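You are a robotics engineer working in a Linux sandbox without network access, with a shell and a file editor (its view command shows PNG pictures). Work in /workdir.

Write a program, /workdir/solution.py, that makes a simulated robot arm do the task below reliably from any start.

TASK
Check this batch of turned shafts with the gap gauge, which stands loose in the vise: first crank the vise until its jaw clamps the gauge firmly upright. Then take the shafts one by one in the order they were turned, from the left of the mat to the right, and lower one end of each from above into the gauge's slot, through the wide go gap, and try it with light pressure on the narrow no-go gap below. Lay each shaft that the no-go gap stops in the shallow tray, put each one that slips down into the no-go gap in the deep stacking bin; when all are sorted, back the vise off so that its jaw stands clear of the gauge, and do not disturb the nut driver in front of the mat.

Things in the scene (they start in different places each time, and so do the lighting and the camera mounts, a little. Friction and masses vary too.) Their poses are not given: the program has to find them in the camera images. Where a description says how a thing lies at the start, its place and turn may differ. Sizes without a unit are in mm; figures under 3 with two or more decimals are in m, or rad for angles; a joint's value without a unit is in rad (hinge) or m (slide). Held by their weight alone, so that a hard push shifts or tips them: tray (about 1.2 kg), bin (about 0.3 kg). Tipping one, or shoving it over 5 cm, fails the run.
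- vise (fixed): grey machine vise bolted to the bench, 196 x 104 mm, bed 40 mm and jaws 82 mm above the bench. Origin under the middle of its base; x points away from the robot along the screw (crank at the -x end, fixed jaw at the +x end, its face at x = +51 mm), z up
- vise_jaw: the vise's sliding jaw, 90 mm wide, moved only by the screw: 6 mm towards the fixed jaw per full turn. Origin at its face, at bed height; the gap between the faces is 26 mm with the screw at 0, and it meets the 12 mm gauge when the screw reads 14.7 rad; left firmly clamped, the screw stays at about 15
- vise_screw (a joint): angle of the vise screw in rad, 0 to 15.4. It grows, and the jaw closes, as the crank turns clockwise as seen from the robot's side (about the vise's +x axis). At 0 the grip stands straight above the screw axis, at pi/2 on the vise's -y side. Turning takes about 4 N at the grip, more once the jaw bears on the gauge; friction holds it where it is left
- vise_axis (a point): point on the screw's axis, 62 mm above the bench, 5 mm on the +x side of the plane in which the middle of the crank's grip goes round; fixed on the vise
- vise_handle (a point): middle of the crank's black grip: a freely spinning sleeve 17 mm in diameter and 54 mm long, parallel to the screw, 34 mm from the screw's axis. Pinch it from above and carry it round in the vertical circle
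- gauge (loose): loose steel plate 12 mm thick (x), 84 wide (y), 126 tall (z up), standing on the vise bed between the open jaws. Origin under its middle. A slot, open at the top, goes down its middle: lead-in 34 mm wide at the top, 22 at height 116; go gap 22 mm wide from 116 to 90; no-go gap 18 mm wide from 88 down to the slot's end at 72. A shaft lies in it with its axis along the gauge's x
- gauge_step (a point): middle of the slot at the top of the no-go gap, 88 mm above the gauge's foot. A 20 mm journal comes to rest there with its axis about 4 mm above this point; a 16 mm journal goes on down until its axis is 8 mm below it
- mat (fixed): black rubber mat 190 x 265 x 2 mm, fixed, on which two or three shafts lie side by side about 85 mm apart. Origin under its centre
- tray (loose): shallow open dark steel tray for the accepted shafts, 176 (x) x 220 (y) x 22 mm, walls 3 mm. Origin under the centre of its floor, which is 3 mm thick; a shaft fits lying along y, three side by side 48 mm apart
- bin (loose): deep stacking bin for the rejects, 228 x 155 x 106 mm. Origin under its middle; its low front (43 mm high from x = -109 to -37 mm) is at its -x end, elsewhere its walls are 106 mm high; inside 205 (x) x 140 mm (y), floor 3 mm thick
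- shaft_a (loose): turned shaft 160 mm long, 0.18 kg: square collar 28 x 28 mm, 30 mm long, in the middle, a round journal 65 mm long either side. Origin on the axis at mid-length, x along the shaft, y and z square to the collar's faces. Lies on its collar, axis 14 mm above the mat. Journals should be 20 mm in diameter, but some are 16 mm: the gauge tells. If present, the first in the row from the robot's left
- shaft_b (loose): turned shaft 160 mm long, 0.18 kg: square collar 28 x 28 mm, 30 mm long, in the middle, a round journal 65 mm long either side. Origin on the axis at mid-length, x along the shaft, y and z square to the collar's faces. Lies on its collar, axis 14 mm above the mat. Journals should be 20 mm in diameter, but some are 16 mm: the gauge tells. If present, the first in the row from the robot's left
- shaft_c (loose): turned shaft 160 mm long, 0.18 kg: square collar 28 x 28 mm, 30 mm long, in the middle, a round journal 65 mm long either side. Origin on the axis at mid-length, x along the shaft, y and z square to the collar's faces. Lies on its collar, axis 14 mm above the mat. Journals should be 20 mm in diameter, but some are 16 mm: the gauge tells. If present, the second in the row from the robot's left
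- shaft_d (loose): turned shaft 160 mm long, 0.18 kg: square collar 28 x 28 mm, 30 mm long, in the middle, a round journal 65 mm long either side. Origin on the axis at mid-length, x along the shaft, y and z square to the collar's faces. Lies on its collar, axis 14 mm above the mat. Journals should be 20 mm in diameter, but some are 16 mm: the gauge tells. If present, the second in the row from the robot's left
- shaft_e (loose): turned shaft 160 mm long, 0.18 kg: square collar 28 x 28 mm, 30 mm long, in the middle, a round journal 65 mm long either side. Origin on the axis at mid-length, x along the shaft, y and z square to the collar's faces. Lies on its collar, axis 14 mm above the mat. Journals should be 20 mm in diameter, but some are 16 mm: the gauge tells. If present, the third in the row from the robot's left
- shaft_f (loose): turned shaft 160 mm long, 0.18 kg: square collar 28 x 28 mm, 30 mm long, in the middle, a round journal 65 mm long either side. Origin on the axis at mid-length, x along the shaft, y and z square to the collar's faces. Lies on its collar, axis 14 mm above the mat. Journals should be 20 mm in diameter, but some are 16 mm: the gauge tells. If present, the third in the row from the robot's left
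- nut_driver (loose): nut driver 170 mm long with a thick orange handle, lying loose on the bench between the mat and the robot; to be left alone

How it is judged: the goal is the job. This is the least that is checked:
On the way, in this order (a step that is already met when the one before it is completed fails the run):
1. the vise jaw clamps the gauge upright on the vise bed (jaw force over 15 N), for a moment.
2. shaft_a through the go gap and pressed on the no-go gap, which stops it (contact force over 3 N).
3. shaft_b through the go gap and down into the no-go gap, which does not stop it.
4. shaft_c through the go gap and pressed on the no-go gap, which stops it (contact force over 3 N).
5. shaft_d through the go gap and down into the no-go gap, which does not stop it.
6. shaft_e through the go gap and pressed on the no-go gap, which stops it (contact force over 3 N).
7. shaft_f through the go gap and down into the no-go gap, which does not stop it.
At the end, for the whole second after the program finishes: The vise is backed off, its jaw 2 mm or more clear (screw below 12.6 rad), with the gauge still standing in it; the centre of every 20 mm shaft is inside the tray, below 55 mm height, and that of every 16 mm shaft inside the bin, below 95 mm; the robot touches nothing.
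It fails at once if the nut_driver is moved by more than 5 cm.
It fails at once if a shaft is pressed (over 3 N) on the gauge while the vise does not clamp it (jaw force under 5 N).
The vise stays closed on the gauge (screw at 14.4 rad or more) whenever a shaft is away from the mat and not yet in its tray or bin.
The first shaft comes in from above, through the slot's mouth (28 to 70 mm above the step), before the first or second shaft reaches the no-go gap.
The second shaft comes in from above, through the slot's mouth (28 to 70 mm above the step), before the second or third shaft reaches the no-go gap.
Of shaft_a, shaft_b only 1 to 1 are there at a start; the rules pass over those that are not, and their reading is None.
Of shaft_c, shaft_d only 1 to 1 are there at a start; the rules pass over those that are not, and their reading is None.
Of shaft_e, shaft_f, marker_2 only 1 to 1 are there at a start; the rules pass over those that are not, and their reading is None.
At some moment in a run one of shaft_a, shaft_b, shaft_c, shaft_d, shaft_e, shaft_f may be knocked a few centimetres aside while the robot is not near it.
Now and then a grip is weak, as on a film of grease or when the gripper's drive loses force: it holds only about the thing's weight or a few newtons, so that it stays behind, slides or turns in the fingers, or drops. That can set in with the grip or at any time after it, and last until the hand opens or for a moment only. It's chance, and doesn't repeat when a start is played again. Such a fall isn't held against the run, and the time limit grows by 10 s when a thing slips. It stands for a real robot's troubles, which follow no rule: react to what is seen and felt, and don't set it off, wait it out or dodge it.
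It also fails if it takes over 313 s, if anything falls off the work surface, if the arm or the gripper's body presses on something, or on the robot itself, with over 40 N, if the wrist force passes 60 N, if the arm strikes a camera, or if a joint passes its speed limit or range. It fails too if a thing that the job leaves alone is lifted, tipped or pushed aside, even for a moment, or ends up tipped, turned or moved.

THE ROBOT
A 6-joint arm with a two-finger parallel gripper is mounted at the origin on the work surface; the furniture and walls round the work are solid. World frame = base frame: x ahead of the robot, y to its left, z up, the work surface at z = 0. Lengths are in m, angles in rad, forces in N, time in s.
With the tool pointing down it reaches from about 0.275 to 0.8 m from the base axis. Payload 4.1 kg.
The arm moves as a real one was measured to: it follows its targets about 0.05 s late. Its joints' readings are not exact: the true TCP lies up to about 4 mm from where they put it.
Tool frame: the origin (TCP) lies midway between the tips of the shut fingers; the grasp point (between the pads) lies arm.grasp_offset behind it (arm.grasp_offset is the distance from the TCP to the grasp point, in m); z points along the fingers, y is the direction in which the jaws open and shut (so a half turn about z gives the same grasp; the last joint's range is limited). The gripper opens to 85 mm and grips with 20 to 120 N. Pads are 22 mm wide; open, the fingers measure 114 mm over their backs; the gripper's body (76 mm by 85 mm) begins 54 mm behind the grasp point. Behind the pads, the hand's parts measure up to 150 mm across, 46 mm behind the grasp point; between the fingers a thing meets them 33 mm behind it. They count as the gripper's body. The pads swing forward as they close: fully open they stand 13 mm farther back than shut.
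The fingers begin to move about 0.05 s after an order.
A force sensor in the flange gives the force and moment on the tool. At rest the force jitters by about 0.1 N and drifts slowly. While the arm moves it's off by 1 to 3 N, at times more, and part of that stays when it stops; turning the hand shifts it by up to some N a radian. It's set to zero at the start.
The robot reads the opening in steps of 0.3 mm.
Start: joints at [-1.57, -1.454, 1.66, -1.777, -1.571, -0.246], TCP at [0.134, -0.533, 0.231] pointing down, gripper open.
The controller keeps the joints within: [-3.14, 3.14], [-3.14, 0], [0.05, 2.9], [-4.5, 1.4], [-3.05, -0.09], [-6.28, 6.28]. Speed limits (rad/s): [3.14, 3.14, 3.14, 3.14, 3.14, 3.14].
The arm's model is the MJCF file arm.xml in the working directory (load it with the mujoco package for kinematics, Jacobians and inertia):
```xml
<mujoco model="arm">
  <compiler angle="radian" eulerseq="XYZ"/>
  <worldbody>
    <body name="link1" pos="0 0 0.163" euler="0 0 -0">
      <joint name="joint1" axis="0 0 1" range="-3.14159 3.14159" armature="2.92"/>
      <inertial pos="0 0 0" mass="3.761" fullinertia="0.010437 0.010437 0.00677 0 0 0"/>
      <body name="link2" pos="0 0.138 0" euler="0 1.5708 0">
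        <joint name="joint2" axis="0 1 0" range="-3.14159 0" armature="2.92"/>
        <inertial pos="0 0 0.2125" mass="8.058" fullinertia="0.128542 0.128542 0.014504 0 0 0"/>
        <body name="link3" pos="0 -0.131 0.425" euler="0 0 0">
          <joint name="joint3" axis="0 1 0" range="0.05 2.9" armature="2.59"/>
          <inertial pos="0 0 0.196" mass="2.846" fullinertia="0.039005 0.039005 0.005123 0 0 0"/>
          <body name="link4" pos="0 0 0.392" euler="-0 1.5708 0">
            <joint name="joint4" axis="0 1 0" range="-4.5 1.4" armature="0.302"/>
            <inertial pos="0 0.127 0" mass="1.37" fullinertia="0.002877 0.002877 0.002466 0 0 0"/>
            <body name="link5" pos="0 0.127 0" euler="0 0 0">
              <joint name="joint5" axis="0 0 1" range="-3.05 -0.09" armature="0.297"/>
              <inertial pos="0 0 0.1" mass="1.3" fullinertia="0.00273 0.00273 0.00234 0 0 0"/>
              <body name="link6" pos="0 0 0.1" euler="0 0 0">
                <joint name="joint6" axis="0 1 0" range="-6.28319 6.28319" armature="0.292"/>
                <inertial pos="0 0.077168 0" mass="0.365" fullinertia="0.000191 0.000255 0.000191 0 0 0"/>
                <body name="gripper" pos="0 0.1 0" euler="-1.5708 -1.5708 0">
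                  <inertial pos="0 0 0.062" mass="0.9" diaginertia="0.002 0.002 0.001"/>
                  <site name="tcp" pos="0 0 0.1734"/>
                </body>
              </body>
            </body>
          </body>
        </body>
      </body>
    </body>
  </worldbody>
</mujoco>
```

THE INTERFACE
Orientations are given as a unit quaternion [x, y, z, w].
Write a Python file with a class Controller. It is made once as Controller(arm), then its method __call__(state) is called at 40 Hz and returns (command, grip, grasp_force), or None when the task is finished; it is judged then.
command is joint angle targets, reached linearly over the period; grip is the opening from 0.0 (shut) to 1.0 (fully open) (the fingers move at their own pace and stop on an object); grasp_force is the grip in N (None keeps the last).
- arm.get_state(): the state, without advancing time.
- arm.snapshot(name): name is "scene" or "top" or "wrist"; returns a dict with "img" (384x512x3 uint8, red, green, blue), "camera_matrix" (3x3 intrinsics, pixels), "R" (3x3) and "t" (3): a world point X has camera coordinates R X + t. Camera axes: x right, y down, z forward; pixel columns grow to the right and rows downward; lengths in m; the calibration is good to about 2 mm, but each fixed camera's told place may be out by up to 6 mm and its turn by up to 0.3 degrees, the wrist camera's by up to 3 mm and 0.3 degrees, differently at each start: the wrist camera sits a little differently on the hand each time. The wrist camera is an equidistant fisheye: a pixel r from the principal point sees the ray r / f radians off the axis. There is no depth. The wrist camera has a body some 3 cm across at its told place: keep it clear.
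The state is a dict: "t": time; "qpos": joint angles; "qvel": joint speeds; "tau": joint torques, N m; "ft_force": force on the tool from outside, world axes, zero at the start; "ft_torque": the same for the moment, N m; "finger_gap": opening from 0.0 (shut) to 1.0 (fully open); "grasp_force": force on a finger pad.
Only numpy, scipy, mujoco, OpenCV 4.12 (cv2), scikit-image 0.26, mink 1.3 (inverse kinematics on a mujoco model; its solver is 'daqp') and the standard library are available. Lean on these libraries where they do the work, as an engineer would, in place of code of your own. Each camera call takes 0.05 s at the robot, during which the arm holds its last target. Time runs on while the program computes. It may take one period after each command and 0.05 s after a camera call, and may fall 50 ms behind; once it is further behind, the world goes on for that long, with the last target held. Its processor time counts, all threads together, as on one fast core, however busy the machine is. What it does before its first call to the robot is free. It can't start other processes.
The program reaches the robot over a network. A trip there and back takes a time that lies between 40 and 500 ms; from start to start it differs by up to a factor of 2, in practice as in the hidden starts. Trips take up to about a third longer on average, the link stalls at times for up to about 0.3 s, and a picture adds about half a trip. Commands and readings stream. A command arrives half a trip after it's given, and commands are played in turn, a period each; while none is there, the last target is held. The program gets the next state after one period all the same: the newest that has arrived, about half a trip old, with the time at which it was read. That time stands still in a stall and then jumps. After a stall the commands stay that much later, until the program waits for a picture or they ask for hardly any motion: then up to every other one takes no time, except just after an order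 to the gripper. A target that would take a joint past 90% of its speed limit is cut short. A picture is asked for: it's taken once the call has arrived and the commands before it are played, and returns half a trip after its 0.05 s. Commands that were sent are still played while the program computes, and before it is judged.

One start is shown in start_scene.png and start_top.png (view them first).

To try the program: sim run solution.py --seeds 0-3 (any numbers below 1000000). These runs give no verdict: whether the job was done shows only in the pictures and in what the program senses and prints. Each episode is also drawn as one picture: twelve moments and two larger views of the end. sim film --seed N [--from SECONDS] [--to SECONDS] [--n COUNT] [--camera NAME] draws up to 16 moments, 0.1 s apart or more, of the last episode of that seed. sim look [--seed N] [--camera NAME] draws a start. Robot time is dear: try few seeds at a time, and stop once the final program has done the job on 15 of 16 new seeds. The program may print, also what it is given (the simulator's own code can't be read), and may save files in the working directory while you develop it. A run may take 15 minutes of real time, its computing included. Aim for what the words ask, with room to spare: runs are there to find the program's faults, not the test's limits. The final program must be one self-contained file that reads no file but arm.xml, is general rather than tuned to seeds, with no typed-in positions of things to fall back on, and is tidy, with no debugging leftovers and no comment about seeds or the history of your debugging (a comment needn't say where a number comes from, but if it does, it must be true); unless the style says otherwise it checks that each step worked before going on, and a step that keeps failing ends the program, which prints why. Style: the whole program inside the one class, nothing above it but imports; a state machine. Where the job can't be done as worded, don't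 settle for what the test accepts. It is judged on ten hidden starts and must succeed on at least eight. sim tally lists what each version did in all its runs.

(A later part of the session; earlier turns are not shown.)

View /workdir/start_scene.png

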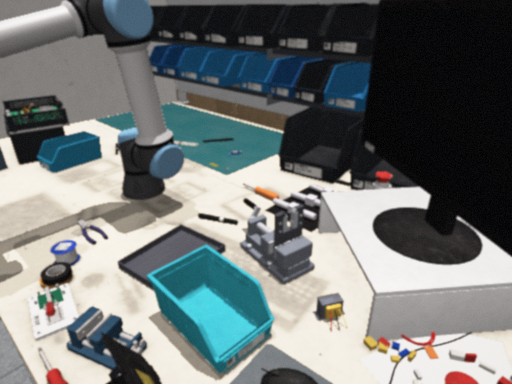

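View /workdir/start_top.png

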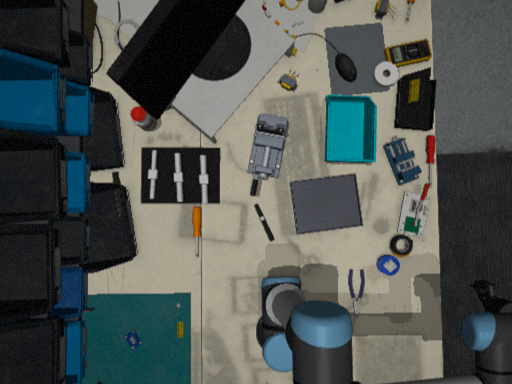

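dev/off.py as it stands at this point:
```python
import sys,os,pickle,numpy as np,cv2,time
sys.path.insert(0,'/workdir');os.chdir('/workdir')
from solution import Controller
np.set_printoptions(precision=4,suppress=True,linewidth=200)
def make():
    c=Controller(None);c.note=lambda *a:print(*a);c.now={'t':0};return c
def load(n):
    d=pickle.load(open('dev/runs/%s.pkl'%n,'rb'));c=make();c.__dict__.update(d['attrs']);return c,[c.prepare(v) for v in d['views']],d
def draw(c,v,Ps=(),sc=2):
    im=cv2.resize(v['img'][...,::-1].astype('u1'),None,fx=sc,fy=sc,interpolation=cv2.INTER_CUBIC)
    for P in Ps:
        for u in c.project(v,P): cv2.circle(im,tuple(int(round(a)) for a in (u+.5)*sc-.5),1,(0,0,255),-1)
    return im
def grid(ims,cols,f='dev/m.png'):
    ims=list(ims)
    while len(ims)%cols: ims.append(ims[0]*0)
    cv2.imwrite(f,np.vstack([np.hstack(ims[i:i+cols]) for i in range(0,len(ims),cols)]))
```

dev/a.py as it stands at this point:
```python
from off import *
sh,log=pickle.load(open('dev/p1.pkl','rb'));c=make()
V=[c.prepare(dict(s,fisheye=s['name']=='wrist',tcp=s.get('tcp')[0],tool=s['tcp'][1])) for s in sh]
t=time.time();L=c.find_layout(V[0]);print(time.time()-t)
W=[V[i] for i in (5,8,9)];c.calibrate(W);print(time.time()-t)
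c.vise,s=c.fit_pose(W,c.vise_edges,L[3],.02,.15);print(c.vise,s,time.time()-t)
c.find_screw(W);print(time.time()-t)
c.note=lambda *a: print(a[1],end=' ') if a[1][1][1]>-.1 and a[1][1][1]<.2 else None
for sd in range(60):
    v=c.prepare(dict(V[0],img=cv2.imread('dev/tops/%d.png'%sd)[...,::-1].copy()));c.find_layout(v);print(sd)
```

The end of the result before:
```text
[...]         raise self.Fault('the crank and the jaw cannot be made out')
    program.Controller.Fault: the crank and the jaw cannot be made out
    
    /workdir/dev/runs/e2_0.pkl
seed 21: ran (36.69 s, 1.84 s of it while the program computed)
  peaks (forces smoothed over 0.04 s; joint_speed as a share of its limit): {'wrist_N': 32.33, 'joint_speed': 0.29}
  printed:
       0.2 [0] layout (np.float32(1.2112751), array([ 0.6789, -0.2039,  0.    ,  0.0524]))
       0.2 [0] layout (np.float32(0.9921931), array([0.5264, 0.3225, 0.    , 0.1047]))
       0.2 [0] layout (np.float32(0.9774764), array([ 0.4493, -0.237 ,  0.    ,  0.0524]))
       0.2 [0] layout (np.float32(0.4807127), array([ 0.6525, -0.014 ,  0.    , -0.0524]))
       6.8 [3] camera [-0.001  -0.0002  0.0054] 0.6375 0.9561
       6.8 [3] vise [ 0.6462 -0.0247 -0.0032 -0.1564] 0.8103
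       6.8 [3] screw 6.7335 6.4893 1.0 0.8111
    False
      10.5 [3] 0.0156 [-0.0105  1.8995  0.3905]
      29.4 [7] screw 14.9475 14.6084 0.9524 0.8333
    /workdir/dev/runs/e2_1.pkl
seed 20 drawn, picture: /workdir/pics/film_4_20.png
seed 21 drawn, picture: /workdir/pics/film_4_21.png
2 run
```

```bash
cd /workdir; cat > dev/a.py <<'E'
from off import *
c,V,d=load('e2_0');ims=[draw(c,v,sc=1) for v in V]
top=V[0];p,_=c.plan(top,top['img'],np.array([.6,0,.06]),0,(.19,.256),.001);ims.append(p[::-1,::-1,::-1][:380,:512]);ims[-1]=cv2.resize(ims[-1],(512,384))
c,V,d=load('e2_1');ims+=[draw(c,v,sc=1) for v in V];grid(ims,4)
cr=c.cr;cr[:,6:]*=1000
np.set_printoptions(precision=2)
print(cr[:-130:10]);print(cr[-130::4])
for l in d['log']:
    if l[0] in('close','open'): print(l[0],round(l[1],2),l[4],round(l[6]*85,1),round(l[7],1))
E
python dev/a.py
```

View /workdir/dev/m.png

```text
[[10.74  6.73  6.73  2.02 -0.08 -0.37 -0.    0.   -0.   15.6 ]
 [10.98  6.77  6.74  3.56 -0.02 -0.93 -0.03  0.   -0.   15.6 ]
 [11.24  6.89  6.81  3.91 -0.99 -0.31 -0.06  0.01 -0.02 15.6 ]
 [11.48  7.08  6.96  3.67 -2.07 -0.38 -0.06  0.05 -0.07 15.6 ]
 [11.73  7.28  7.16  3.35 -3.24 -0.44 -0.07  0.13 -0.16 15.6 ]
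 [11.99  7.48  7.37  3.52 -3.7  -0.79 -0.1   0.25 -0.23 15.6 ]
 [12.23  7.68  7.57  3.77 -4.43 -1.04 -0.13  0.41 -0.29 15.6 ]
 [12.48  7.88  7.77  3.35 -5.02 -0.86 -0.17  0.59 -0.32 15.6 ]
 [12.74  8.08  7.98  3.25 -5.53 -1.36 -0.22  0.79 -0.32 15.6 ]
 [12.99  8.28  8.18  3.53 -4.97 -1.22 -0.27  1.   -0.27 15.6 ]
 [13.24  8.48  8.37  3.55 -4.8  -1.14 -0.31  1.18 -0.19 15.6 ]
 [13.48  8.68  8.56  3.38 -4.4  -0.69 -0.34  1.34 -0.07 15.6 ]
 [13.74  8.88  8.77  3.73 -3.58 -0.19 -0.34  1.45  0.04 15.6 ]
 [13.99  9.08  8.97  4.49 -2.73  1.06 -0.32  1.51  0.15 15.6 ]
 [14.23  9.28  9.16  4.27 -2.    1.72 -0.26  1.54  0.23 15.6 ]
 [14.49  9.48  9.36  4.26 -0.36  2.61 -0.17  1.55  0.26 15.6 ]
 [14.73  9.68  9.56  5.46  0.22  2.66 -0.07  1.55  0.27 15.6 ]
 [14.99  9.88  9.77  5.46  0.22  3.24  0.04  1.55  0.27 15.6 ]
 [15.23 10.08  9.96  5.34  0.42  3.53  0.17  1.56  0.26 15.6 ]
 [15.48 10.28 10.16  5.22  0.18  3.31  0.31  1.57  0.24 15.6 ]
 [15.74 10.48 10.37  5.45 -0.29  3.53  0.45  1.57  0.24 15.6 ]
 [15.99 10.68 10.57  6.02  0.31  2.64  0.57  1.57  0.24 15.6 ]
 [16.23 10.88 10.76  6.05  0.04  2.61  0.68  1.57  0.24 15.6 ]
 [16.49 11.08 10.97  6.05 -0.63  1.51  0.76  1.56  0.24 15.6 ]
 [16.73 11.28 11.16  5.56 -0.66  0.92  0.82  1.54  0.24 15.6 ]
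 [16.98 11.48 11.36  5.82 -0.12  0.8   0.85  1.52  0.23 15.6 ]
 [17.23 11.68 11.56  5.58  0.71 -0.29  0.86  1.53  0.24 15.6 ]
 [17.49 11.88 11.76  6.01  0.86 -0.83  0.83  1.54  0.25 15.6 ]
 [17.73 12.08 11.95  5.29  1.89 -1.96  0.76  1.58  0.29 15.6 ]
 [17.99 12.28 12.16  5.02  2.32 -2.87  0.64  1.62  0.37 15.6 ]
 [18.24 12.48 12.36  4.5   2.97 -4.07  0.5   1.65  0.48 15.6 ]
 [18.48 12.68 12.56  4.46  2.47 -3.09  0.35  1.66  0.58 15.6 ]
 [18.74 12.88 12.77  5.08  2.03 -3.06  0.22  1.65  0.68 15.6 ]
 [18.98 13.08 12.96  3.63  2.02 -3.22  0.1   1.63  0.77 15.6 ]
 [19.23 13.28 13.16  3.91  1.61 -2.61 -0.    1.59  0.83 15.6 ]
 [19.49 13.48 13.37  3.82  1.27 -2.32 -0.1   1.55  0.88 15.6 ]
 [19.74 13.68 13.57  3.58  1.1  -1.13 -0.18  1.5   0.91 15.6 ]
 [19.99 13.88 13.77  3.74  0.97 -1.39 -0.23  1.46  0.94 15.6 ]
 [20.24 14.08 13.97  3.31  1.43 -1.44 -0.29  1.41  0.95 15.6 ]
 [20.49 14.28 14.17  2.97  1.05 -0.78 -0.33  1.37  0.95 15.6 ]
 [20.74 14.45 14.37  3.27  1.1  -0.02 -0.34  1.33  0.95 15.6 ]
 [20.99 14.55 14.5   3.15  0.54  0.24 -0.34  1.3   0.94 15.6 ]
 [21.24 14.59 14.56  3.32  0.61  0.45 -0.33  1.28  0.93 15.6 ]
 [21.49 14.63 14.6   3.23  0.89 -0.08 -0.33  1.26  0.92 15.6 ]]
[[21.72 14.66 14.63  3.41  0.36 -0.19 -0.33  1.24  0.91 15.6 ]
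 [21.81 14.68 14.65  3.25  0.61 -0.37 -0.34  1.24  0.91 15.6 ]
 [21.91 14.69 14.66  3.3   0.36  0.08 -0.34  1.23  0.9  15.6 ]
 [22.02 14.71 14.68  3.31  0.38  0.32 -0.33  1.23  0.9  15.6 ]
 [22.12 14.72 14.69  4.59  0.26 -0.08 -0.33  1.22  0.89 15.6 ]
 [22.21 14.74 14.7   5.45  0.09 -0.87 -0.35  1.22  0.89 15.6 ]
 [22.32 14.75 14.72  6.59 -0.14 -1.32 -0.37  1.22  0.89 15.6 ]
 [22.41 14.77 14.73  7.66 -0.19 -2.14 -0.4   1.22  0.89 15.6 ]
 [22.51 14.78 14.74  8.84 -0.26 -2.26 -0.43  1.22  0.9  15.6 ]
 [22.62 14.8  14.76  9.97 -1.06 -2.77 -0.47  1.23  0.9  15.6 ]
 [22.71 14.81 14.77 11.03 -0.93 -2.59 -0.51  1.24  0.91 15.6 ]
 [22.81 14.83 14.78 12.36 -1.18 -2.98 -0.56  1.26  0.92 15.6 ]
 [22.91 14.84 14.79 13.37 -1.13 -3.2  -0.61  1.27  0.93 15.6 ]
 [23.01 14.86 14.8  14.34 -1.02 -3.33 -0.66  1.29  0.95 15.6 ]
 [23.12 14.87 14.82 15.5  -1.02 -3.15 -0.72  1.3   0.96 15.6 ]
 [23.21 14.89 14.83 16.27 -0.94 -3.34 -0.77  1.31  0.97 15.6 ]
 [23.31 14.9  14.84 17.58 -1.12 -3.32 -0.82  1.33  0.98 15.6 ]
 [23.42 14.92 14.85 18.45 -0.94 -3.28 -0.88  1.34  0.99 15.6 ]
 [23.51 14.93 14.86 19.52 -1.19 -3.58 -0.93  1.35  1.   15.6 ]
 [23.61 14.95 14.88 20.6  -0.96 -3.29 -0.99  1.37  1.01 15.6 ]
 [23.72 14.96 14.89 21.56 -0.87 -3.22 -1.04  1.38  1.02 15.6 ]
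 [23.81 14.98 14.9  22.28 -0.79 -3.   -1.09  1.39  1.03 15.6 ]
 [23.92 14.99 14.91 23.83 -0.95 -3.31 -1.15  1.39  1.04 15.6 ]
 [24.01 15.01 14.92 24.65 -0.89 -3.42 -1.2   1.4   1.05 15.6 ]
 [24.12 15.02 14.94 25.75 -0.57 -3.39 -1.25  1.41  1.06 15.6 ]
 [24.22 15.04 14.95 26.8  -0.48 -3.48 -1.31  1.42  1.06 15.6 ]
 [24.31 15.05 14.96 27.75 -0.58 -3.24 -1.36  1.42  1.07 15.6 ]
 [24.41 15.06 14.97 28.59 -0.01 -3.07 -1.41  1.43  1.07 15.6 ]
 [24.52 15.07 14.98 29.63 -0.21 -2.96 -1.46  1.43  1.07 15.6 ]
 [24.61 15.08 14.99 30.3  -0.14 -2.82 -1.51  1.43  1.08 15.6 ]
 [24.72 15.09 15.   31.22  0.06 -2.8  -1.55  1.43  1.08 15.6 ]
 [24.81 15.1  15.   31.39  0.13 -2.39 -1.59  1.43  1.07 15.6 ]
 [24.91 15.1  15.01 31.84 -0.08 -2.23 -1.63  1.43  1.07 15.6 ]]
close 9.74 [0.07 0.34 0.08] 40.0 0.0
close 9.76 [-0.28  0.12  0.  ] 40.0 0.0
close 9.79 [-0.29  0.11 -0.21] 40.0 0.0
close 9.81 [-0.31  0.3  -0.18] 40.0 0.0
close 9.84 [-0.16  0.11  0.11] 40.0 0.0
close 9.86 [-0.36  0.12 -0.26] 40.0 0.0
close 9.88 [-0.15  0.15 -0.09] 39.4 0.0
close 9.91 [-0.12  0.03 -0.25] 36.4 0.0
close 9.93 [-0.09  0.15 -0.36] 32.8 0.0
close 9.96 [-0.17  0.08 -0.27] 29.3 0.0
close 9.98 [-0.11  0.26 -0.08] 25.5 0.0
close 10.01 [-0.02 -0.02 -0.03] 21.9 0.0
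close 10.04 [ 1.62  6.48 -0.73] 17.0 2.7
close 10.06 [-0.36  2.09  1.13] 15.6 42.4
close 10.09 [-0.23  1.93  0.94] 15.6 42.3
close 10.11 [-0.15  2.03  0.69] 15.6 42.3
close 10.13 [-0.46  2.03  0.55] 15.6 42.3
close 10.16 [-0.24  1.87  0.77] 15.6 42.3
close 10.18 [-0.11  2.02  0.8 ] 15.6 42.3
close 10.22 [-0.18  1.83  0.67] 15.6 42.3
close 10.24 [-0.32  1.74  0.86] 15.6 42.3
close 10.26 [-0.16  2.01  0.72] 15.6 42.3
close 10.28 [-0.36  2.02  0.69] 15.6 42.3
close 10.31 [0.07 1.73 0.4 ] 15.6 42.3
close 10.33 [-0.24  1.94  0.69] 15.6 42.3
close 10.37 [-0.11  1.91  0.64] 15.6 42.3
close 10.39 [-0.2   1.97  0.55] 15.6 42.3
close 10.41 [-0.4   1.89  0.79] 15.6 42.3
close 10.43 [-0.21  2.03  0.63] 15.6 42.3
close 10.47 [-0.19  1.9   0.71] 15.6 42.3
close 10.48 [-0.22  1.89  0.83] 15.6 42.3
close 10.51 [-0.01  1.9   0.39] 15.6 42.3
close 10.54 [-0.15  1.87  0.85] 15.6 42.3
open 25.34 [ -5.55 -24.04  19.66] 15.6 44.8
open 25.36 [ -5.4  -23.79  19.6 ] 15.6 44.8
open 25.39 [ -5.31 -24.06  19.61] 15.6 44.8
open 25.42 [ -4.98 -23.77  19.58] 15.6 44.8
open 25.44 [ -5.13 -23.86  19.54] 15.6 44.8
open 25.47 [ -5.17 -23.83  19.46] 15.6 44.8
open 25.48 [ -4.94 -23.51  17.69] 16.1 25.6
open 25.52 [ 2.87 -4.25  1.01] 20.5 1.6
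open 25.53 [ 0.23  0.65 -0.03] 22.7 0.0
open 25.57 [-0.19 -0.17 -0.29] 27.6 0.0
open 25.59 [ 0.23 -0.01 -0.34] 31.5 0.0
open 25.61 [-0.27 -0.35 -0.18] 33.9 0.0
open 25.63 [-0.02 -0.03 -0.07] 37.5 0.0
open 25.67 [ 0.1  -0.17  0.06] 39.7 0.0
open 25.68 [-0.15 -0.59 -0.24] 40.0 0.0
open 25.72 [-0.03 -0.21 -0.05] 40.0 0.0
open 25.73 [-0.19 -0.29 -0.21] 40.0 0.0
open 25.77 [ 0.08 -0.24 -0.11] 40.0 0.0
open 25.79 [ 0.27 -0.39 -0.95] 40.0 0.0
open 25.82 [-0.36  0.07 -1.15] 40.0 0.0
open 25.84 [-0.37  0.12 -1.6 ] 40.0 0.0
open 25.87 [-0.22  0.08 -1.24] 40.0 0.0
open 25.88 [ 0.07 -0.05 -1.47] 40.0 0.0
open 25.92 [-0.19  0.3  -1.11] 40.0 0.0
open 25.93 [ 0.07  0.33 -1.35] 40.0 0.0
open 25.96 [-0.17  0.54 -0.86] 40.0 0.0
open 25.98 [-0.3   0.32 -0.41] 40.0 0.0
open 26.02 [-0.08 -0.03 -0.36] 40.0 0.0
open 26.03 [-0.12 -0.06 -0.51] 40.0 0.0
open 26.06 [-0.17  0.09  0.54] 40.0 0.0
open 26.09 [ 0.11 -0.35  0.18] 40.0 0.0
open 26.11 [0.21 0.05 0.61] 40.0 0.0
open 26.14 [-0.58 -0.43  0.69] 40.0 0.0
open 26.16 [-0.5   0.2   0.33] 40.0 0.0
open 26.19 [-0.63 -0.13  0.45] 40.0 0.0
open 26.21 [ 0.06 -0.12  1.15] 40.0 0.0
open 26.24 [ 0.01 -0.51  0.78] 40.0 0.0
open 26.26 [-0.5  -0.71  1.01] 40.0 0.0
open 26.29 [-0.67 -0.47 -0.14] 40.0 0.0
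open 26.32 [-0.81 -0.95 -1.08] 41.3 0.0
open 26.34 [-0.84 -0.65 -1.16] 44.6 0.0
open 26.36 [-0.52 -0.79 -1.33] 47.1 0.0
open 26.39 [-0.54 -0.75 -1.92] 52.0 0.0
open 26.42 [-0.22 -0.71 -1.46] 55.6 0.0
open 26.44 [-0.45 -0.83 -1.22] 59.1 0.0
open 26.46 [ 0.04 -0.69 -1.4 ] 61.6 0.0
open 26.48 [-0.37 -0.7  -1.12] 65.1 0.0
open 26.51 [-0.21 -0.2  -1.68] 68.7 0.0
open 26.53 [ 0.3   0.04 -1.38] 72.3 0.0
open 26.56 [ 0.11 -0.2  -0.99] 75.5 0.0
open 26.59 [-0.11  0.41 -0.21] 79.9 0.0
open 26.61 [ 0.4  -0.2  -0.89] 82.1 0.0
open 26.63 [ 0.35 -0.55 -0.66] 84.3 0.0
open 26.67 [-0.   -0.81 -0.94] 84.9 0.0
open 26.69 [-0.34 -0.91 -1.18] 84.9 0.0
open 26.72 [-1.5  -0.08 -1.09] 85.1 0.0
open 26.73 [-0.3  -0.68 -0.71] 85.1 0.0
open 26.77 [-0.24 -0.66 -0.87] 85.1 0.0
open 26.78 [-0.27 -0.31  0.02] 85.1 0.0
open 26.82 [-0.36 -0.35 -0.02] 85.1 0.0
open 26.83 [-0.7   0.51  0.15] 85.1 0.0
open 26.87 [-1.14  0.72 -0.29] 85.1 0.0
open 26.89 [-0.75  0.1  -0.05] 85.1 0.0
open 26.91 [-0.73  0.21  0.33] 85.1 0.0
open 26.94 [-0.52  0.25  0.36] 85.1 0.0
open 26.96 [-0.58  0.45  0.9 ] 85.1 0.0
open 26.98 [-0.58  0.6   0.63] 85.1 0.0
open 27.02 [-0.54  0.27  0.66] 85.1 0.0
open 27.04 [-0.04 -0.04  0.6 ] 85.1 0.0
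open 27.07 [-0.63  0.09  1.26] 85.1 0.0
open 27.08 [ 0.16 -0.03  1.41] 85.1 0.0
open 27.11 [0.21 0.35 1.05] 85.1 0.0
open 27.14 [-0.32 -0.23  0.85] 85.1 0.0
open 27.17 [-0.17 -0.29  0.17] 85.1 0.0
open 27.37 [-0.22 -0.49 -0.31] 85.1 0.0
open 27.38 [-0.29 -0.45 -0.47] 85.1 0.0
open 27.41 [-0.11 -0.59 -0.44] 85.1 0.0
open 27.44 [-0.08 -0.46 -0.04] 85.1 0.0
open 27.47 [-0.16 -0.16 -0.43] 85.1 0.0
open 27.49 [-0.1  -0.12 -0.33] 85.1 0.0
open 27.51 [-0.04  0.42 -0.49] 85.1 0.0
open 27.53 [-0.22  1.14 -0.61] 85.1 0.0
open 27.57 [-0.37  0.84 -0.71] 85.1 0.0
open 27.59 [-0.54  1.08 -0.04] 85.1 0.0
open 27.62 [-0.37  0.94 -0.69] 85.1 0.0
open 27.63 [-0.26  0.74 -0.71] 85.1 0.0
open 27.66 [-0.18  0.57 -0.87] 85.1 0.0
open 27.68 [-0.26  0.9   0.04] 85.1 0.0
open 27.71 [ 0.21  0.42 -0.36] 85.1 0.0
open 27.73 [ 0.82 -0.01 -0.37] 85.1 0.0
open 27.77 [-0.03  0.12 -0.33] 85.1 0.0
open 27.79 [ 0.23  0.01 -0.74] 85.1 0.0
open 27.82 [-0.31 -0.62  0.11] 85.1 0.0
open 27.83 [-0.33  0.18  0.6 ] 85.1 0.0
open 27.87 [-0.83  0.02  0.39] 85.1 0.0
open 27.89 [-1.13  0.27 -0.36] 85.1 0.0
open 27.91 [-0.36 -0.19 -0.51] 85.1 0.0
open 27.93 [-0.28 -0.56 -0.89] 85.1 0.0
open 27.96 [-0.44 -0.22 -0.22] 85.1 0.0
open 27.99 [-0.29 -0.2  -0.07] 85.1 0.0
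open 28.02 [-0.5  -0.46  0.28] 85.1 0.0
open 28.03 [-0.72 -1.1  -0.27] 85.1 0.0
open 28.06 [-0.8  -1.28 -0.57] 85.1 0.0
open 28.09 [-0.25 -1.26 -0.25] 85.1 0.0
open 28.12 [-0.02 -0.69 -0.31] 85.1 0.0
open 28.13 [ 0.19 -0.37 -0.25] 85.1 0.0
open 28.34 [ 0.34  0.1  -0.19] 85.1 0.0
open 28.36 [ 0.17 -0.24 -0.12] 85.1 0.0
open 28.39 [ 0.19 -0.18 -0.39] 85.1 0.0
open 28.42 [ 0.34 -0.04 -0.27] 85.1 0.0
open 28.43 [ 0.2  -0.04 -0.45] 85.1 0.0
open 28.47 [-1.11 -0.77 -0.4 ] 85.1 0.0
open 28.49 [-1.54 -0.76 -0.71] 85.1 0.0
open 28.52 [-1.45 -0.33 -0.8 ] 85.1 0.0
open 28.53 [-1.92 -0.63 -0.72] 85.1 0.0
open 28.56 [-1.39 -0.02 -0.69] 85.1 0.0
open 28.59 [-1.16 -0.7   0.15] 85.1 0.0
open 28.62 [-1.29 -0.58 -0.82] 85.1 0.0
open 28.64 [-2.03 -0.52 -0.53] 85.1 0.0
open 28.66 [-1.55 -0.48 -0.37] 85.1 0.0
open 28.68 [-1.35 -0.46 -0.69] 85.1 0.0
open 28.71 [-0.93 -0.49 -0.3 ] 85.1 0.0
open 28.73 [-0.84 -0.37 -0.68] 85.1 0.0
open 28.76 [-0.37 -0.02  0.11] 85.1 0.0
open 28.79 [-0.46 -0.18 -0.99] 85.1 0.0
open 28.81 [-0.23  0.11 -1.08] 85.1 0.0
open 28.83 [ 0.15  0.24 -0.44] 85.1 0.0
open 28.86 [ 0.56 -0.53 -0.16] 85.1 0.0
open 28.89 [ 0.3  -0.37  0.15] 85.1 0.0
open 28.91 [-0.55  0.03 -0.15] 85.1 0.0
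open 28.94 [ 0.1   0.42 -0.43] 85.1 0.0
open 28.96 [ 0.05 -0.01 -0.71] 85.1 0.0
open 28.98 [-0.2   0.14 -0.26] 85.1 0.0
open 29.02 [ 0.5  -0.27 -0.55] 85.1 0.0
open 29.04 [ 2.69  0.19 -0.66] 85.1 0.0
open 29.06 [-0.01 -0.24 -0.28] 85.1 0.0
open 29.09 [0.09 0.38 0.39] 85.1 0.0
open 29.12 [ 0.24  0.26 -0.31] 85.1 0.0
open 29.14 [0.55 0.21 0.14] 85.1 0.0
open 29.17 [ 0.62 -0.11  0.26] 85.1 0.0
open 29.19 [ 0.66 -0.21  0.12] 85.1 0.0
open 29.21 [ 0.33 -0.21 -0.18] 85.1 0.0
open 29.24 [-0.22 -0.12 -0.28] 85.1 0.0
open 29.44 [-0.04 -0.05 -0.16] 85.1 0.0
open 29.52 [-0.14 -0.42 -0.23] 85.1 0.0
open 29.54 [-0.2  -0.43 -0.15] 85.1 0.0
open 29.57 [-0.08 -0.51 -0.1 ] 85.1 0.0
open 29.6 [ 0.03 -0.42 -0.28] 85.1 0.0
open 29.62 [ 0.26 -0.84  0.1 ] 85.1 0.0
open 29.64 [ 0.39 -1.69 -0.06] 85.1 0.0
open 29.68 [ 0.31 -0.76 -0.57] 85.1 0.0
open 29.7 [ 0.62 -1.89 -0.95] 85.1 0.0
open 29.72 [ 0.42 -1.91 -0.77] 85.1 0.0
open 29.75 [ 0.57 -1.7  -0.07] 85.1 0.0
open 29.77 [ 0.53 -1.56  0.09] 85.1 0.0
open 29.8 [ 0.32 -1.2   0.45] 85.1 0.0
open 29.82 [ 0.36 -1.08  0.16] 85.1 0.0
open 29.85 [-0.22 -0.29  0.31] 85.1 0.0
open 29.87 [-0.37 -1.01  0.13] 85.1 0.0
open 29.89 [-0.52 -0.35 -0.13] 85.1 0.0
open 29.93 [ 0.29 -1.27 -0.08] 85.1 0.0
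open 29.94 [ 0.56 -1.45  0.11] 85.1 0.0
open 29.98 [ 0.62 -0.61 -0.19] 85.1 0.0
open 29.99 [-0.25 -0.6  -0.51] 85.1 0.0
open 30.02 [-0.67 -0.28 -0.49] 85.1 0.0
open 30.05 [-0.61 -1.44  0.07] 85.1 0.0
open 30.07 [-0.32 -1.27 -0.24] 85.1 0.0
open 30.09 [-1.14 -1.76 -0.69] 85.1 0.0
open 30.12 [-0.24 -1.96 -0.54] 85.1 0.0
open 30.15 [ 0.22 -1.54 -0.52] 85.1 0.0
open 30.18 [ 0.27  0.23 -0.31] 85.1 0.0
open 30.19 [ 0.3  -0.61 -0.67] 85.1 0.0
open 30.23 [-0.39  0.07 -0.62] 85.1 0.0
open 30.25 [-0.22 -0.97 -0.92] 85.1 0.0
open 30.27 [-0.08 -0.72  0.63] 85.1 0.0
open 30.29 [ 0.4  -0.56 -0.34] 85.1 0.0
open 30.32 [ 0.5  -0.6  -0.06] 85.1 0.0
open 30.34 [ 0.31 -1.24 -0.84] 85.1 0.0
open 30.37 [-0.65 -0.64 -0.71] 85.1 0.0
open 30.4 [ 0.35 -1.18 -0.67] 85.1 0.0
open 30.42 [ 0.71 -0.56 -0.14] 85.1 0.0
open 30.45 [-0.29 -0.58  0.22] 85.1 0.0
open 30.47 [-0.17 -0.73 -0.34] 85.1 0.0
open 30.49 [ 0.89 -0.8  -0.09] 85.1 0.0
open 30.52 [-0.08 -1.1  -0.12] 85.1 0.0
open 30.55 [-0.62 -1.35 -0.06] 85.1 0.0
open 30.57 [-0.06 -0.68  0.46] 85.1 0.0
open 30.6 [-0.11 -1.01  0.1 ] 85.1 0.0
open 30.62 [-1.21 -0.45  0.15] 85.1 0.0
open 30.64 [-0.99 -0.58  0.06] 85.1 0.0
open 30.67 [-0.11 -0.8   0.1 ] 85.1 0.0
open 30.69 [ 0.18 -0.9   0.17] 85.1 0.0
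open 30.73 [-1.01 -0.7   0.43] 85.1 0.0
open 30.75 [ 0.07 -0.23 -0.64] 85.1 0.0
open 30.77 [-0.7   0.18 -0.69] 85.1 0.0
open 30.8 [-0.9   0.67 -0.43] 85.1 0.0
open 30.82 [-1.03  0.48 -0.06] 85.1 0.0
open 30.84 [-0.96 -0.18 -0.34] 85.1 0.0
open 30.88 [-0.66  0.12 -0.03] 85.1 0.0
open 30.9 [-0.44 -0.34  0.65] 85.1 0.0
open 30.92 [-0.57 -0.03  0.41] 85.1 0.0
open 30.94 [-0.68  0.03 -0.15] 85.1 0.0
open 30.98 [-0.94  0.37  0.54] 85.1 0.0
open 30.99 [-1.08  0.5  -0.69] 85.1 0.0
open 31.02 [-0.84  0.09 -0.12] 85.1 0.0
open 31.05 [-0.84  0.19  0.27] 85.1 0.0
open 31.07 [-0.66  0.41  0.2 ] 85.1 0.0
open 31.1 [-0.64 -0.07  0.07] 85.1 0.0
open 31.3 [-0.12 -0.28  0.01] 85.1 0.0
open 31.32 [-0.3  -0.55 -0.19] 85.1 0.0
open 31.35 [-0.19 -0.38  0.16] 85.1 0.0
open 31.37 [-0.28 -0.6   0.02] 85.1 0.0
open 31.4 [-0.06 -0.23 -0.22] 85.1 0.0
open 31.43 [ 0.01  0.28 -0.01] 85.1 0.0
open 31.45 [-0.56  0.5  -0.36] 85.1 0.0
open 31.47 [-0.6   0.44 -0.39] 85.1 0.0
open 31.49 [-0.69  1.14 -0.43] 85.1 0.0
open 31.52 [-0.34  0.38 -0.08] 85.1 0.0
open 31.54 [-0.62 -0.53 -0.53] 85.1 0.0
open 31.57 [-0.52  0.61 -0.62] 85.1 0.0
open 31.59 [-0.43  0.74 -0.03] 85.1 0.0
open 31.62 [-0.66  0.57 -0.58] 85.1 0.0
open 31.64 [-0.48  0.18 -0.43] 85.1 0.0
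open 31.67 [0.2  0.19 0.16] 85.1 0.0
open 31.69 [-0.36  0.81 -0.08] 85.1 0.0
open 31.72 [-0.08  0.82  0.48] 85.1 0.0
open 31.74 [-1.09  0.57  0.53] 85.1 0.0
open 31.77 [-0.67  0.32  0.04] 85.1 0.0
open 31.8 [ 0.82 -0.15  0.02] 85.1 0.0
open 31.82 [ 0.55 -0.17  0.3 ] 85.1 0.0
open 31.85 [ 0.18 -0.37  0.89] 85.1 0.0
open 31.87 [ 0.55 -0.45  0.67] 85.1 0.0
open 31.89 [ 0.19 -0.24 -0.12] 85.1 0.0
open 31.92 [-0.54  0.21  0.23] 85.1 0.0
open 31.95 [-0.47  0.68  0.13] 85.1 0.0
open 31.98 [-0.53  0.83 -0.39] 85.1 0.0
open 31.99 [-0.4   0.78  0.64] 85.1 0.0
open 32.02 [-0.17  0.44  0.37] 85.1 0.0
open 32.05 [-1.5   0.89 -0.57] 85.1 0.0
open 32.07 [-0.91  0.71 -1.06] 85.1 0.0
open 32.1 [-0.67  0.53 -0.05] 85.1 0.0
open 32.12 [-0.02  1.24 -0.22] 85.1 0.0
open 32.15 [-0.7   0.72  0.28] 85.1 0.0
open 32.17 [-0.57 -0.05 -0.3 ] 85.1 0.0
open 32.2 [-0.21  0.34 -0.29] 85.1 0.0
open 32.22 [-0.69  0.65 -0.84] 85.1 0.0
open 32.24 [-0.41  0.46 -0.91] 85.1 0.0
open 32.27 [-0.55  0.14 -0.79] 85.1 0.0
open 32.3 [-1.51  0.48 -0.66] 85.1 0.0
open 32.33 [-1.65  0.24 -1.4 ] 85.1 0.0
open 32.35 [-0.12  0.89 -1.23] 85.1 0.0
open 32.37 [-0.29  1.73 -0.99] 85.1 0.0
open 32.39 [-0.05  0.78 -1.14] 85.1 0.0
open 32.42 [-0.21 -0.27 -0.64] 85.1 0.0
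open 32.44 [-0.36 -0.5  -0.3 ] 85.1 0.0
open 32.47 [-0.98 -0.51 -1.17] 85.1 0.0
open 32.49 [-0.77 -0.3   0.  ] 85.1 0.0
open 32.52 [-0.34 -0.55 -0.36] 85.1 0.0
open 32.55 [-0.84  0.12 -1.13] 85.1 0.0
open 32.58 [ 0.4  -0.25 -1.03] 85.1 0.0
open 32.6 [ 0.6   0.38 -1.73] 85.1 0.0
open 32.62 [ 0.24 -0.1  -1.09] 85.1 0.0
open 32.64 [ 0.59  0.32 -0.17] 85.1 0.0
open 32.67 [0.06 0.1  0.97] 85.1 0.0
open 32.69 [-0.12 -0.07 -0.16] 85.1 0.0
open 32.72 [0.12 0.02 0.5 ] 85.1 0.0
open 32.75 [-0.08 -0.53 -0.22] 85.1 0.0
open 32.77 [ 0.52 -0.28  0.48] 85.1 0.0
open 32.8 [-0.17  0.31  0.59] 85.1 0.0
open 32.83 [ 0.03 -0.83  0.32] 85.1 0.0
open 32.84 [-0.34 -0.48 -0.27] 85.1 0.0
open 32.88 [-0.06 -0.56 -0.03] 85.1 0.0
open 32.89 [-0.46 -0.37 -0.64] 85.1 0.0
open 32.92 [-0.52 -0.71 -0.43] 85.1 0.0
open 32.94 [-0.31 -0.2  -0.23] 85.1 0.0
open 32.98 [ 0.06 -0.06  0.47] 85.1 0.0
open 32.99 [-0.13 -0.97  0.93] 85.1 0.0
open 33.02 [ 0.74 -0.    0.48] 85.1 0.0
open 33.05 [ 0.51 -0.51 -0.57] 85.1 0.0
open 33.07 [-0.05  0.44 -0.34] 85.1 0.0
open 33.09 [-0.82 -0.17 -0.46] 85.1 0.0
open 33.12 [-0.11  0.08  0.58] 85.1 0.0
open 33.14 [-0.54 -0.47  0.98] 85.1 0.0
open 33.17 [-0.16 -0.62  0.44] 85.1 0.0
open 33.2 [ 0.05 -0.29 -0.01] 85.1 0.0
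open 33.23 [-0.46 -0.43  0.  ] 85.1 0.0
open 33.25 [ 0.1   0.61 -0.74] 85.1 0.0
open 33.27 [ 0.52  0.11 -0.81] 85.1 0.0
open 33.3 [-0.05 -0.01 -0.94] 85.1 0.0
open 33.32 [-0.29 -0.46 -0.52] 85.1 0.0
open 33.34 [-0.63 -0.25  0.32] 85.1 0.0
open 33.37 [ 0.14  0.11 -0.3 ] 85.1 0.0
open 33.4 [-0.44 -0.92 -0.42] 85.1 0.0
open 33.42 [-0.68 -0.81 -0.42] 85.1 0.0
open 33.44 [-0.49 -0.76  0.1 ] 85.1 0.0
open 33.47 [-0.66 -0.78 -0.19] 85.1 0.0
open 33.49 [-0.54 -0.97  0.14] 85.1 0.0
open 33.52 [-0.56 -0.92  0.67] 85.1 0.0
open 33.55 [-0.7  -1.05  0.2 ] 85.1 0.0
open 33.58 [-0.14 -0.53  0.07] 85.1 0.0
open 33.59 [-0.51 -0.86  0.21] 85.1 0.0
open 33.62 [-0.1  -0.85 -0.3 ] 85.1 0.0
open 33.65 [-0.53 -0.67 -0.49] 85.1 0.0
open 33.67 [-0.29 -0.67 -0.6 ] 85.1 0.0
open 33.88 [-0.72  0.1  -0.52] 85.1 0.0
open 33.91 [-0.33  0.19 -0.67] 85.1 0.0
open 33.93 [-0.55 -0.07 -0.59] 85.1 0.0
open 33.95 [-0.67  0.03 -0.71] 85.1 0.0
open 33.98 [-0.63  0.08 -0.62] 85.1 0.0
open 34.01 [-1.39 -0.23 -0.75] 85.1 0.0
open 34.02 [-1.42  0.21 -0.54] 85.1 0.0
open 34.05 [-1.68  0.36 -0.71] 85.1 0.0
open 34.08 [-1.76 -0.1  -0.53] 85.1 0.0
open 34.11 [ 0.02  0.14 -0.15] 85.1 0.0
open 34.13 [-1.81 -0.52 -0.54] 85.1 0.0
open 34.16 [-2.09 -0.16 -0.79] 85.1 0.0
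open 34.17 [-1.18  0.33 -0.48] 85.1 0.0
open 34.21 [-0.91 -0.09 -1.05] 85.1 0.0
open 34.23 [-1.11 -0.75 -0.84] 85.1 0.0
open 34.26 [-1.   -0.76 -1.13] 85.1 0.0
open 34.28 [-0.93 -0.55 -1.56] 85.1 0.0
open 34.3 [-0.89 -1.   -1.04] 85.1 0.0
open 34.33 [-0.54 -0.84 -1.69] 85.1 0.0
open 34.35 [-1.05 -1.44 -1.44] 85.1 0.0
open 34.38 [-0.65 -1.29 -1.21] 85.1 0.0
open 34.4 [-1.27 -0.83 -1.26] 85.1 0.0
open 34.43 [-1.38 -0.96 -0.02] 85.1 0.0
open 34.46 [-0.33 -0.84  0.05] 85.1 0.0
open 34.48 [-0.47  0.01  0.52] 85.1 0.0
open 34.5 [-0.51 -1.05 -0.44] 85.1 0.0
open 34.53 [-0.3  -1.26 -0.78] 85.1 0.0
open 34.56 [-0.75 -1.55 -0.75] 85.1 0.0
open 34.58 [-0.87 -1.31 -0.06] 85.1 0.0
open 34.61 [-0.47 -0.25 -0.74] 85.1 0.0
open 34.62 [-0.49 -0.08 -0.35] 85.1 0.0
open 34.66 [ 0.35  0.02 -1.35] 85.1 0.0
open 34.67 [ 0.74 -0.32 -0.48] 85.1 0.0
open 34.7 [ 0.35 -0.27 -0.53] 85.1 0.0
open 34.73 [ 0.63 -0.03 -0.34] 85.1 0.0
open 34.75 [ 0.32 -0.95  0.15] 85.1 0.0
open 34.78 [ 0.19 -0.17  0.07] 85.1 0.0
open 34.8 [ 0.19  0.03 -0.14] 85.1 0.0
open 34.83 [0.5  0.13 0.09] 85.1 0.0
open 34.86 [-0.44 -0.02 -0.09] 85.1 0.0
open 34.88 [-0.77 -0.01  0.1 ] 85.1 0.0
open 34.9 [-0.77 -0.76  0.2 ] 85.1 0.0
open 34.93 [ 0.54 -0.56  0.14] 85.1 0.0
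open 34.96 [ 0.28 -0.07  0.86] 85.1 0.0
open 34.98 [0.79 0.19 0.25] 85.1 0.0
open 35.01 [0.65 0.4  0.14] 85.1 0.0
open 35.03 [1.19 0.01 0.44] 85.1 0.0
open 35.05 [ 0.4  -0.23  0.14] 85.1 0.0
open 35.08 [ 0.38 -0.41 -0.24] 85.1 0.0
open 35.11 [-0.28 -0.49 -0.17] 85.1 0.0
open 35.32 [-0.61 -0.34 -0.37] 85.1 0.0
```

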